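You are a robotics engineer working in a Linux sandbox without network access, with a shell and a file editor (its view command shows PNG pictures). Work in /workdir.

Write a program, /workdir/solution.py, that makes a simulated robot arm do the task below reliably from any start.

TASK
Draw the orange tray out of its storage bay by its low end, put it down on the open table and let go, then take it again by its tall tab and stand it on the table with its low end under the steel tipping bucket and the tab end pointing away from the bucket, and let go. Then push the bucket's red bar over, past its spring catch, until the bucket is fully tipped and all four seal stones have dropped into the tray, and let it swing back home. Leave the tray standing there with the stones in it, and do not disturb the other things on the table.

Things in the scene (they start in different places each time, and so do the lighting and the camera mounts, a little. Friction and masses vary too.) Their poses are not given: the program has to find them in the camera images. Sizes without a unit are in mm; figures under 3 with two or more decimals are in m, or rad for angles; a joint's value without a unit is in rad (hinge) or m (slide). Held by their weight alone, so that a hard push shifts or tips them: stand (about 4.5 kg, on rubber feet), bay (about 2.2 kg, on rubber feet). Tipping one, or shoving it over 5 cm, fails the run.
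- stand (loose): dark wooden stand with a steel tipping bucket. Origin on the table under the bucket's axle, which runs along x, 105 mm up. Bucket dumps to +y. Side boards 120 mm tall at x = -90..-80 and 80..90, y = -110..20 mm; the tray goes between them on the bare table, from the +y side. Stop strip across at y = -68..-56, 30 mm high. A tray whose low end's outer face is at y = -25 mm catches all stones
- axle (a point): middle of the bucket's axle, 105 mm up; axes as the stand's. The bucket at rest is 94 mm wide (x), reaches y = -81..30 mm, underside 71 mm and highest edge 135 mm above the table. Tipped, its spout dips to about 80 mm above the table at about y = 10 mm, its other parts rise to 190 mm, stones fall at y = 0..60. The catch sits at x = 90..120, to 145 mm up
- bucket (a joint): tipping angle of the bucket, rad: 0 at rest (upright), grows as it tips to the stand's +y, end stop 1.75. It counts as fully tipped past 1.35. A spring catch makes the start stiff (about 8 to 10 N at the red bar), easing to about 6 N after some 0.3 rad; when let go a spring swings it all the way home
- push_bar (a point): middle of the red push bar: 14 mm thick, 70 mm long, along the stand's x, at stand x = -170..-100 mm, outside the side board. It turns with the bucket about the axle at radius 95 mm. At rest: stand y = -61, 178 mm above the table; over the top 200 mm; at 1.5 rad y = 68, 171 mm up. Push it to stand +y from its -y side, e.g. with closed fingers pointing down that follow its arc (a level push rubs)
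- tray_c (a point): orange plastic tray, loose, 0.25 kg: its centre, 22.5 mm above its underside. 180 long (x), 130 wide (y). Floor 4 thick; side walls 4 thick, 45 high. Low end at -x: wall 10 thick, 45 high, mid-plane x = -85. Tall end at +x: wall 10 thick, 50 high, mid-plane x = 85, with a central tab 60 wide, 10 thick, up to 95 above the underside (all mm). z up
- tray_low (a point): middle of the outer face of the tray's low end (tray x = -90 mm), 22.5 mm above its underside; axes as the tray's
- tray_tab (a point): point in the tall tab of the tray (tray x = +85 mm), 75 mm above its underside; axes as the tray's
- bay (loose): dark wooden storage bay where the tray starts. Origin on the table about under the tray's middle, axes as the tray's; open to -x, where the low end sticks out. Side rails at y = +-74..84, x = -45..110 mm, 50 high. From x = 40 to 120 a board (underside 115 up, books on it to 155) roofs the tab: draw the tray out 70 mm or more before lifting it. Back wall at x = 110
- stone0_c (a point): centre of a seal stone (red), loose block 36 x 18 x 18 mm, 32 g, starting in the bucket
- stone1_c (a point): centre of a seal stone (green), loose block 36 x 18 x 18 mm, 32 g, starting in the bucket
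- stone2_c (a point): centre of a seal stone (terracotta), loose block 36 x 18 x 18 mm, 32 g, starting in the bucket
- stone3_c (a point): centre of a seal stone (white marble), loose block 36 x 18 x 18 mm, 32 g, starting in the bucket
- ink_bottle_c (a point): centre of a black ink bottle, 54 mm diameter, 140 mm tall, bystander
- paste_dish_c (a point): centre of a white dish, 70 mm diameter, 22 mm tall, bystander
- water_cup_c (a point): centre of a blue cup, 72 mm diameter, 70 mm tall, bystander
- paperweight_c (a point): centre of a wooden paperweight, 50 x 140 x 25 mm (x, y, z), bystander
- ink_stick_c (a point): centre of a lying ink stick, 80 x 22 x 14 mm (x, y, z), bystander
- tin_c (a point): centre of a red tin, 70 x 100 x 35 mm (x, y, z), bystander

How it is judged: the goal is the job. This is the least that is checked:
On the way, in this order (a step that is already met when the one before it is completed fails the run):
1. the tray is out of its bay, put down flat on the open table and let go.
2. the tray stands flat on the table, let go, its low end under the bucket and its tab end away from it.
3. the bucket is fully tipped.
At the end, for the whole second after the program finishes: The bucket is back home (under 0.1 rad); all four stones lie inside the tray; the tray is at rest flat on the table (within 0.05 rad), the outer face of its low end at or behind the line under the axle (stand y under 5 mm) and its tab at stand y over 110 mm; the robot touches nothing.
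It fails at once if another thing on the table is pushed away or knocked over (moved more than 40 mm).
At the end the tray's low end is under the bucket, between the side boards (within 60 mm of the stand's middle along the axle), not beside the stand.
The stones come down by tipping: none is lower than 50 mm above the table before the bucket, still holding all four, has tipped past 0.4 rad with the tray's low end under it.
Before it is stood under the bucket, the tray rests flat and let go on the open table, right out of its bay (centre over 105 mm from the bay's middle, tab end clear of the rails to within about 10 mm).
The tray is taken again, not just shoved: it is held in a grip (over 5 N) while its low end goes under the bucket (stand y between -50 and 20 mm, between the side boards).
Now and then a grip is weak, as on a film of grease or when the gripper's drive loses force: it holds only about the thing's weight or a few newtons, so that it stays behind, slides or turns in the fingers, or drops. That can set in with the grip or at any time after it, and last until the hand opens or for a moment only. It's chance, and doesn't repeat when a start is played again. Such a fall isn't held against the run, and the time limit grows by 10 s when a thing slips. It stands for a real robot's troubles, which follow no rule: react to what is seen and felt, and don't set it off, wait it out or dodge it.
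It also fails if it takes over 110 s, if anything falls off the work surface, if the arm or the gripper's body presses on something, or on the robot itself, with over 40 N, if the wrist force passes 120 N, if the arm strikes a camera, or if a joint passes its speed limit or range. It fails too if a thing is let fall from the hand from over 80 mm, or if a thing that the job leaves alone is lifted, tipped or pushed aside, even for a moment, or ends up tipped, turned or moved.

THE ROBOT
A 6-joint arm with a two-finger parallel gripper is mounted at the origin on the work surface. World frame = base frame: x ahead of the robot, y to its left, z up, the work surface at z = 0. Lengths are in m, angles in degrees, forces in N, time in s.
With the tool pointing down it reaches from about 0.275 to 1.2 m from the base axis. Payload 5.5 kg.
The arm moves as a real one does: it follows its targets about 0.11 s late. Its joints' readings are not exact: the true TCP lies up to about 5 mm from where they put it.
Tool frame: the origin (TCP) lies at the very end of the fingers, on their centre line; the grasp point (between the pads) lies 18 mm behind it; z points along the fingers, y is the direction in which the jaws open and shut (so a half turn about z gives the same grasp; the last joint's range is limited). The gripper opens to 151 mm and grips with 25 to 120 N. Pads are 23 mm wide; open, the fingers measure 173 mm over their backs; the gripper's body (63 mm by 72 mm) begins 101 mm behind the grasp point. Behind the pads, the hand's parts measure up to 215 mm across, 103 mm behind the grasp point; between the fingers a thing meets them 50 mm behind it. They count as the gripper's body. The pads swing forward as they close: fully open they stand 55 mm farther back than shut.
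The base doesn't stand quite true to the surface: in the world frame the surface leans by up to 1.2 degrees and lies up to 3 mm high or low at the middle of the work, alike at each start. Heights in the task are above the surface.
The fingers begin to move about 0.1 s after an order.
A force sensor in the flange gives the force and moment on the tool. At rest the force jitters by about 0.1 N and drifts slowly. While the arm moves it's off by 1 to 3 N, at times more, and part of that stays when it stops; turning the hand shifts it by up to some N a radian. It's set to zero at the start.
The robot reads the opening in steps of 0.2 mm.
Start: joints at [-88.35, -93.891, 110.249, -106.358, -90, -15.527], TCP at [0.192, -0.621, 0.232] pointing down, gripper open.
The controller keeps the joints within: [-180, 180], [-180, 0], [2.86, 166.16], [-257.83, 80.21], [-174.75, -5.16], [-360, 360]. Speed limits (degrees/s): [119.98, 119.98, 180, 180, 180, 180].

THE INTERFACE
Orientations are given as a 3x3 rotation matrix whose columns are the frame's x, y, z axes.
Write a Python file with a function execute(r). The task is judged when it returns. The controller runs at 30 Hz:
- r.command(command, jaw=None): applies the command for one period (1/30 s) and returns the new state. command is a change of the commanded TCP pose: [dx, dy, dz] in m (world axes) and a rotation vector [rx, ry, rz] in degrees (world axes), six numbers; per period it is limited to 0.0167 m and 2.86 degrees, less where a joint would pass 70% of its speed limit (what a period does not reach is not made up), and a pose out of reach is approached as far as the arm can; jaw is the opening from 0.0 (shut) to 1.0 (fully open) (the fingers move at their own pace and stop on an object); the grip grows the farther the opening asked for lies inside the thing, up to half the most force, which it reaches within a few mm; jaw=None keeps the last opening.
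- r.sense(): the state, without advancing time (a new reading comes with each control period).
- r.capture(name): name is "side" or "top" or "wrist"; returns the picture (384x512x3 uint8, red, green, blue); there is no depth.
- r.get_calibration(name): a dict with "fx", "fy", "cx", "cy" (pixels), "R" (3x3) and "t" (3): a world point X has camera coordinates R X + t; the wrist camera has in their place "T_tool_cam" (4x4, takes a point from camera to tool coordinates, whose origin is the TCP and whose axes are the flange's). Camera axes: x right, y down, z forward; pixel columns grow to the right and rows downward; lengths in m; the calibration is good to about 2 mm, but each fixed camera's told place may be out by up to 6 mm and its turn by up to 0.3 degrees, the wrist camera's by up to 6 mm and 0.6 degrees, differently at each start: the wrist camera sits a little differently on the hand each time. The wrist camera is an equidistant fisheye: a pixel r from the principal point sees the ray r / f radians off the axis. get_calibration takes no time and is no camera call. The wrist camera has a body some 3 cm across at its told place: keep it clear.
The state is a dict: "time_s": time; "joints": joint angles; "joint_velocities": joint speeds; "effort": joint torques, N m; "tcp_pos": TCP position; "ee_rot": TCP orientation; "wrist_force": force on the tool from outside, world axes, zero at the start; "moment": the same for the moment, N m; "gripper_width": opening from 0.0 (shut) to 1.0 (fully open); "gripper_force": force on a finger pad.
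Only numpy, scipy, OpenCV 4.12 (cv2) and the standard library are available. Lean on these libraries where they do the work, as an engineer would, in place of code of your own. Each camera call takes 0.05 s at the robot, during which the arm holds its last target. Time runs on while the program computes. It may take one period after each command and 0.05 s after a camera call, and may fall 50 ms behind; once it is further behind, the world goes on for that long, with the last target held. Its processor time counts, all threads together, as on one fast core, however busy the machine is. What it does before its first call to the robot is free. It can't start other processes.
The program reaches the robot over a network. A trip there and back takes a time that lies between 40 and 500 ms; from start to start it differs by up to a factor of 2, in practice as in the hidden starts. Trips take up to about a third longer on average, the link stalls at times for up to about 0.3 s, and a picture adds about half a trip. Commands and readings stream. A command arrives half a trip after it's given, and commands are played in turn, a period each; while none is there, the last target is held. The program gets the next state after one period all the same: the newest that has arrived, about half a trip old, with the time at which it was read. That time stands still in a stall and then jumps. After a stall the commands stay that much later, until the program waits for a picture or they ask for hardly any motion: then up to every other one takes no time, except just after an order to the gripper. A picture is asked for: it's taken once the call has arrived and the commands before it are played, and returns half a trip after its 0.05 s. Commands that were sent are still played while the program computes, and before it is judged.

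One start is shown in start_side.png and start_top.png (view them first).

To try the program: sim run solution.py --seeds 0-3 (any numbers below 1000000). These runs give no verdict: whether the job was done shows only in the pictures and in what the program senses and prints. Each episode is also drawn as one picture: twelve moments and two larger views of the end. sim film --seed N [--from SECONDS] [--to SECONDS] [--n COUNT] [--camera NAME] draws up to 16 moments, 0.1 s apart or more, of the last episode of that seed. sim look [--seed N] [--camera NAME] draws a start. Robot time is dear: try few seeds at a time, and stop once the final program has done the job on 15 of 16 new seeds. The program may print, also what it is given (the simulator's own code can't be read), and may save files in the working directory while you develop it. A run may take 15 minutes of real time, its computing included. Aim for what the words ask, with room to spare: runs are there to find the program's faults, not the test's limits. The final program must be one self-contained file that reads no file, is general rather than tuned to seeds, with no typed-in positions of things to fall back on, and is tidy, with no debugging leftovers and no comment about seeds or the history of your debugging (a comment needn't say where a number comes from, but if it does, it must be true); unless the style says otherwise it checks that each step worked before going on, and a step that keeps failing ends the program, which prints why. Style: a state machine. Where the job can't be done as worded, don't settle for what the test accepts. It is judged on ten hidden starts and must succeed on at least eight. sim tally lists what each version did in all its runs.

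View /workdir/start_side.png

View /workdir/start_top.png

```bash
cd /workdir; ls -la; sim --help; sim run --help; sim look --help; sim film --help; nproc; python3 --version
```

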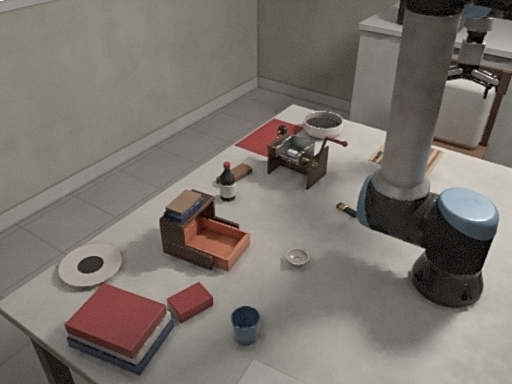

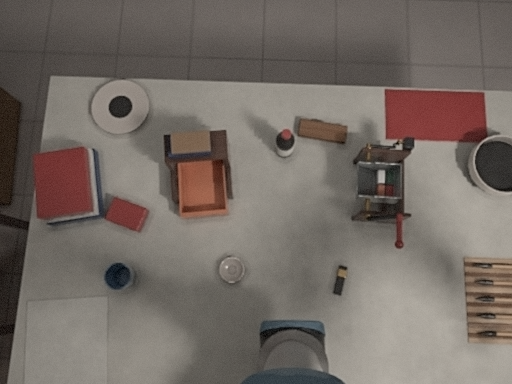

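```text
total 548
drwxr-xr-x  3 agent agent   4096 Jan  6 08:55 .
drwxr-xr-x 23 root  root    4096 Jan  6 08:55 ..
drwxr-xr-x  2 agent agent   4096 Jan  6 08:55 pics
-rw-r--r--  1 agent agent 285410 Jan  1  1970 start_side.png
-rw-r--r--  1 agent agent 262060 Jan  1  1970 start_top.png
usage: sim [-h] {run,look,film,tally} ...

positional arguments:
  {run,look,film,tally}

options:
  -h, --help            show this help message and exit
usage: sim run [-h] [--seeds SEEDS] [--film] program

positional arguments:
  program

options:
  -h, --help     show this help message and exit
  --seeds SEEDS
  --film
usage: sim look [-h] [--seed SEED] [--camera CAMERA]

options:
  -h, --help       show this help message and exit
  --seed SEED
  --camera CAMERA
usage: sim film [-h] [--seed SEED] [--from START] [--to STOP] [--n N]
                [--camera CAMERA]

options:
  -h, --help       show this help message and exit
  --seed SEED
  --from START
  --to STOP
  --n N
  --camera CAMERA
4
Python 3.13.15
```

```bash
cd /workdir; for s in 0 1 2 3 4 5; do sim look --seed $s --camera top; done; sim look --seed 0; sim look --seed 0 --camera wrist; ls pics; python3 -c "import cv2,scipy,numpy;print(cv2.__version__,scipy.__version__,numpy.__version__)"; pip list 2>/dev/null
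```

```text
picture: /workdir/pics/look_1.png
picture: /workdir/pics/look_2.png
picture: /workdir/pics/look_3.png
picture: /workdir/pics/look_4.png
picture: /workdir/pics/look_5.png
picture: /workdir/pics/look_6.png
picture: /workdir/pics/look_7.png
picture: /workdir/pics/look_8.png
look_1.png
look_2.png
look_3.png
look_4.png
look_5.png
look_6.png
look_7.png
look_8.png
4.12.0 1.16.1 2.3.5
```

```bash
cd /workdir; python3 -c "
import cv2,numpy as np
I=[cv2.imread(f'pics/look_{i}.png') for i in range(1,9)]
print([i.shape for i in I])
cv2.imwrite('m.png',np.vstack([np.hstack(I[0:3]),np.hstack(I[3:6])]))"
```

View /workdir/m.png

View /workdir/pics/look_7.png

View /workdir/pics/look_8.png

```text
[(384, 512, 3), (384, 512, 3), (384, 512, 3), (384, 512, 3), (384, 512, 3), (384, 512, 3), (384, 512, 3), (384, 512, 3)]
```

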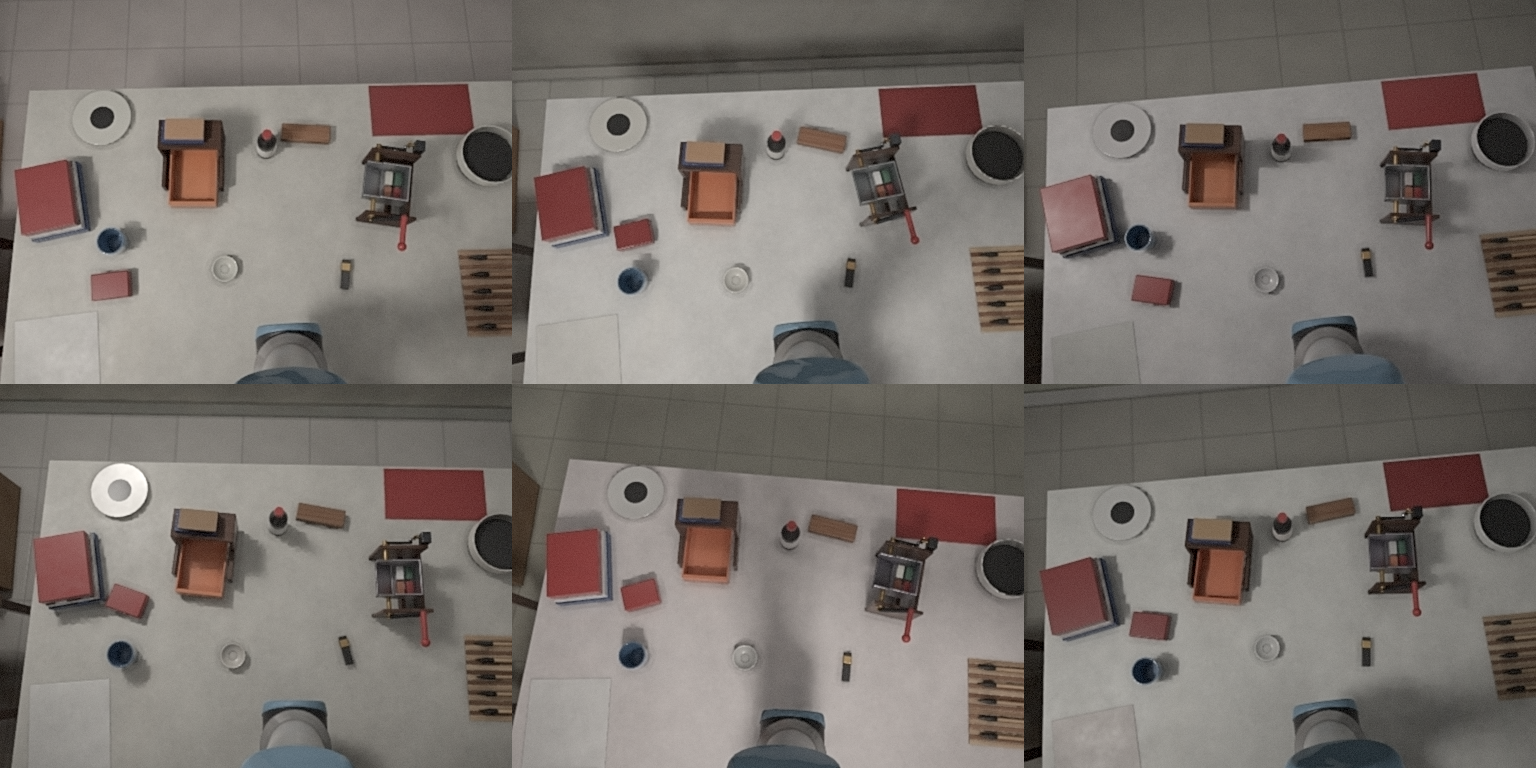

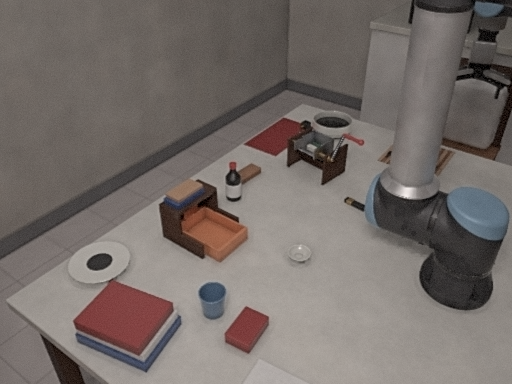

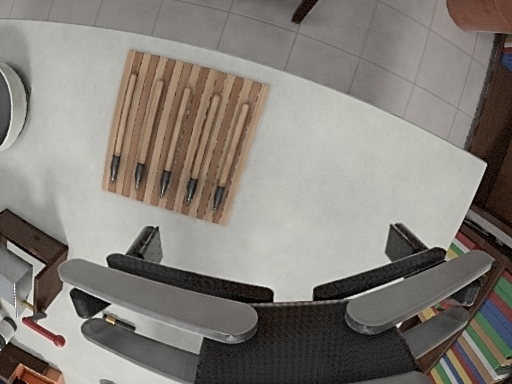

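```bash
cd /workdir; mkdir -p d; cat > p0.py <<'E'
import numpy as np, pickle
def execute(r):
    np.set_printoptions(precision=4,suppress=True)
    print(r.sense())
    for n in ('top','side','wrist'):
        c=r.get_calibration(n); print(n,c)
        if 'R' in c: print('pos',-np.array(c['R']).T@np.array(c['t']))
    for n in ('top','side','wrist'):
        im=r.capture(n); print(r.sense()['time_s'])
        pickle.dump((im,r.get_calibration(n)),open(f'/workdir/d/p0_{n}.pk','wb'))
    for i in range(40):
        s=r.command([0]*6,0.0); print(round(s['time_s'],3),round(s['gripper_width'],3),end=' | ')
E
sim run p0.py --seeds 0; ls d
```

```text
seed 0: ran (3.88 s)
  peaks (forces smoothed over 0.04 s; joint_speed as a share of its limit): {'wrist_N': 0.24, 'joint_speed': 0.0}
  printed:
    {'time_s': 0.0, 'joints': array([ -88.3503,  -93.8907,  110.2489, -106.3581,  -90.0001,  -15.5277]), 'joint_velocities': array([ 0.0866, -0.0513, -0.1715, -0.0931, -0.1494, -0.0034]), 'effort': array([ -0.2272, -40.6892, -47.1062,  -4.5148,  -0.0194,   0.0061]), 'tcp_pos': array([ 0.192, -0.621,  0.232]), 'ee_rot': array([[ 0.2953, -0.9554, -0.    ],
           [-0.9554, -0.2953,  0.    ],
           [-0.    ,  0.    , -1.    ]]), 'wrist_force': array([0., 0., 0.]), 'moment': array([-0.0001, -0.0009,  0.0005]), 'gripper_force': 0.0, 'gripper_width': 0.9994827586206897}
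    top {'fx': 447.0458843256752, 'fy': 447.0458843256752, 'cx': 258.06631552007013, 'cy': 196.12728329922095, 'R': array([[-0.0244, -0.9997,  0.001 ],
           [-0.9727,  0.0235, -0.2311],
           [ 0.231 , -0.0066, -0.9729]]), 't': array([0.0829, 0.5922, 1.1285])}
    pos [0.3174 0.0764 1.2347]
    side {'fx': 470.28439851875413, 'fy': 470.28439851875413, 'cx': 266.7665628628529, 'cy': 186.32102593095422, 'R': array([[-0.8194, -0.5732,  0.0091],
           [-0.3333,  0.4634, -0.8211],
           [ 0.4664, -0.6758, -0.5707]]), 't': array([0.5159, 0.2573, 1.2972])}
    pos [-0.0966  1.0531  0.9469]
    wrist {'fx': 297.3186396354542, 'fy': 297.3186396354542, 'cx': 250.84490021288767, 'cy': 191.79111774731567, 'T_tool_cam': array([[-0.0007, -0.9458, -0.3248,  0.0882],
           [ 1.    , -0.0003, -0.0011, -0.0151],
           [ 0.001 , -0.3248,  0.9458, -0.223 ],
           [ 0.    ,  0.    ,  0.    ,  1.    ]])}
    0.2417
    0.6333
    1.0083
    1.042 0.999 | 1.067 0.999 | 1.1 0.999 | 1.142 0.999 | 1.167 0.999 | 1.192 0.999 | 1.225 0.999 | 1.292 0.999 | 1.292 0.999 | 1.325 0.997 | 1.358 0.976 | 1.392 0.953 | 1.442 0.913 | 1.492 0.868 | 1.525 0.832 | 1.558 0.797 | 1.592 0.758 | 1.6 0.747 | 1.625 0.717 | 1.658 0.674 | 1.708 0.605 | 1.75 0.553 | 1.783 0.516 | 1.808 0.489 | 1.842 0.454 | 1.892 0.402 | 1.908 0.384 | 1.925 0.366 | 1.958 0.331 | 2.017 0.268 | 2.033 0.251 | 2.058 0.224 | 2.108 0.171 | 2.142 0.136 | 2.175 0.101 | 2.208 0.064 | 2.242 0.029 | 2.275 0.004 | 2.283 0.001 | 2.317 0.0 | 
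seed 0 drawn, picture: /workdir/pics/film_1_0.png
1 run
p0_side.pk
p0_top.pk
p0_wrist.pk
```

```bash
cd /workdir; cat > mo.txt <<'E'
import numpy as np, pickle, cv2, os, time
from scipy.spatial.transform import Rotation as Rot
def down(yaw):
    c,s=np.cos(np.radians(yaw)),np.sin(np.radians(yaw))
    return np.array([[c,s,0],[s,-c,0],[0,0,-1.]])
class A:
    def __init__(a,r):
        a.r=r; a.s=r.sense(); a.p=a.s['tcp_pos'].copy(); a.R=a.s['ee_rot'].copy(); a.log=[]
    def go(a,p,R,v=.35,jaw=None):
        d=np.array(p)-a.p; w=Rot.from_matrix(R@a.R.T).as_rotvec(degrees=True)
        n=int(30*max(.4,1.57*np.linalg.norm(d)/v,1.57*np.linalg.norm(w)/70))
        u=(1-np.cos(np.linspace(0,np.pi,n+1)))/2
        for k in np.diff(u): a.s=a.r.command(np.r_[d*k,w*k],jaw)
        a.p=np.array(p,float); a.R=R
    def hold(a,n,jaw=None):
        for i in range(n): a.s=a.r.command([0]*6,jaw)
    def snap(a,n):
        a.hold(10); im=a.r.capture(n); s=a.r.sense(); a.log.append((n,im,a.r.get_calibration(n),s))
        if n=='wrist': print(s['time_s'],(s['tcp_pos']-a.p).round(4),s['joints'].round(0))
E
cat mo.txt > p1.py; cat >> p1.py <<'E'
def execute(r):
    a=A(r); a.snap('top'); a.snap('side')
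    a.go([.60,-.22,.30],down(-90),jaw=.3); a.snap('wrist')
    a.go([.60,-.10,.28],down(-90)); a.snap('wrist')
    a.go([.53,-.2,.30],down(0)); a.snap('wrist')
    a.go([.50,.22,.28],down(0)); a.snap('wrist')
    a.go([.58,.30,.26],down(-90)); a.snap('wrist')
    tag=int(abs(r.get_calibration('top')['t'][0])*1e6)
    print(tag); pickle.dump(a.log,open(f'/workdir/d/p1_{tag}.pk','wb'))
E
sim run p1.py --seeds 0-2; python3 -c "
import pickle,glob,cv2,numpy as np
for k,f in enumerate(sorted(glob.glob('d/p1_*'))):
    L=pickle.load(open(f,'rb')); I=[l[1][...,::-1] for l in L]
    cv2.imwrite(f'm{k}.png',np.vstack([np.hstack([I[0],I[2],I[3]]),np.hstack(I[4:7])]))
"
```

View /workdir/m0.png

```text
seed 0: ran (15.34 s)
  peaks (forces smoothed over 0.04 s; joint_speed as a share of its limit): {'wrist_N': 3.05, 'joint_speed': 0.44}
  printed:
    4.6083 [ 0. -0.  0.] [-36. -96. 106. -99. -90.  54.]
    5.875 [ 0.  0. -0.] [ -26.  -99.  110. -101.  -90.   64.]
    8.6167 [ 0. -0.  0.] [ -39. -104.  112.  -98.  -90.  -39.]
    11.2167 [ 0. -0.  0.] [   5. -106.  115.  -99.  -90.    5.]
    13.9333 [ 0. -0. -0.] [  12.  -94.  108. -103.  -90.  102.]
    82857
seed 1: ran (14.3 s)
  peaks (forces smoothed over 0.04 s; joint_speed as a share of its limit): {'wrist_N': 3.06, 'joint_speed': 0.44}
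  printed:
    4.225 [0. 0. 0.] [-36. -96. 106. -99. -90.  54.]
    5.325 [-0.  0.  0.] [ -26.  -99.  110. -101.  -90.   64.]
    7.925 [-0.  0.  0.] [ -39. -104.  112.  -98.  -90.  -39.]
    10.3667 [-0.  0. -0.] [   5. -106.  115.  -99.  -90.    5.]
    12.9333 [-0.  0. -0.] [  12.  -94.  108. -103.  -90.  102.]
    107006
seed 2: ran (14.37 s)
  peaks (forces smoothed over 0.04 s; joint_speed as a share of its limit): {'wrist_N': 3.05, 'joint_speed': 0.44}
  printed:
    4.25 [0. 0. 0.] [-36. -96. 106. -99. -90.  54.]
    5.3667 [-0.  0.  0.] [ -26.  -99.  110. -101.  -90.   64.]
    7.9667 [-0. -0.  0.] [ -39. -104.  112.  -98.  -90.  -39.]
    10.425 [-0.  0. -0.] [   5. -106.  115.  -99.  -90.    5.]
    13.0083 [ 0. -0.  0.] [  12.  -94.  108. -103.  -90.  102.]
    127308
seed 0 drawn, picture: /workdir/pics/film_4_0.png
seed 1 drawn, picture: /workdir/pics/film_4_1.png
seed 2 drawn, picture: /workdir/pics/film_4_2.png
3 run
```

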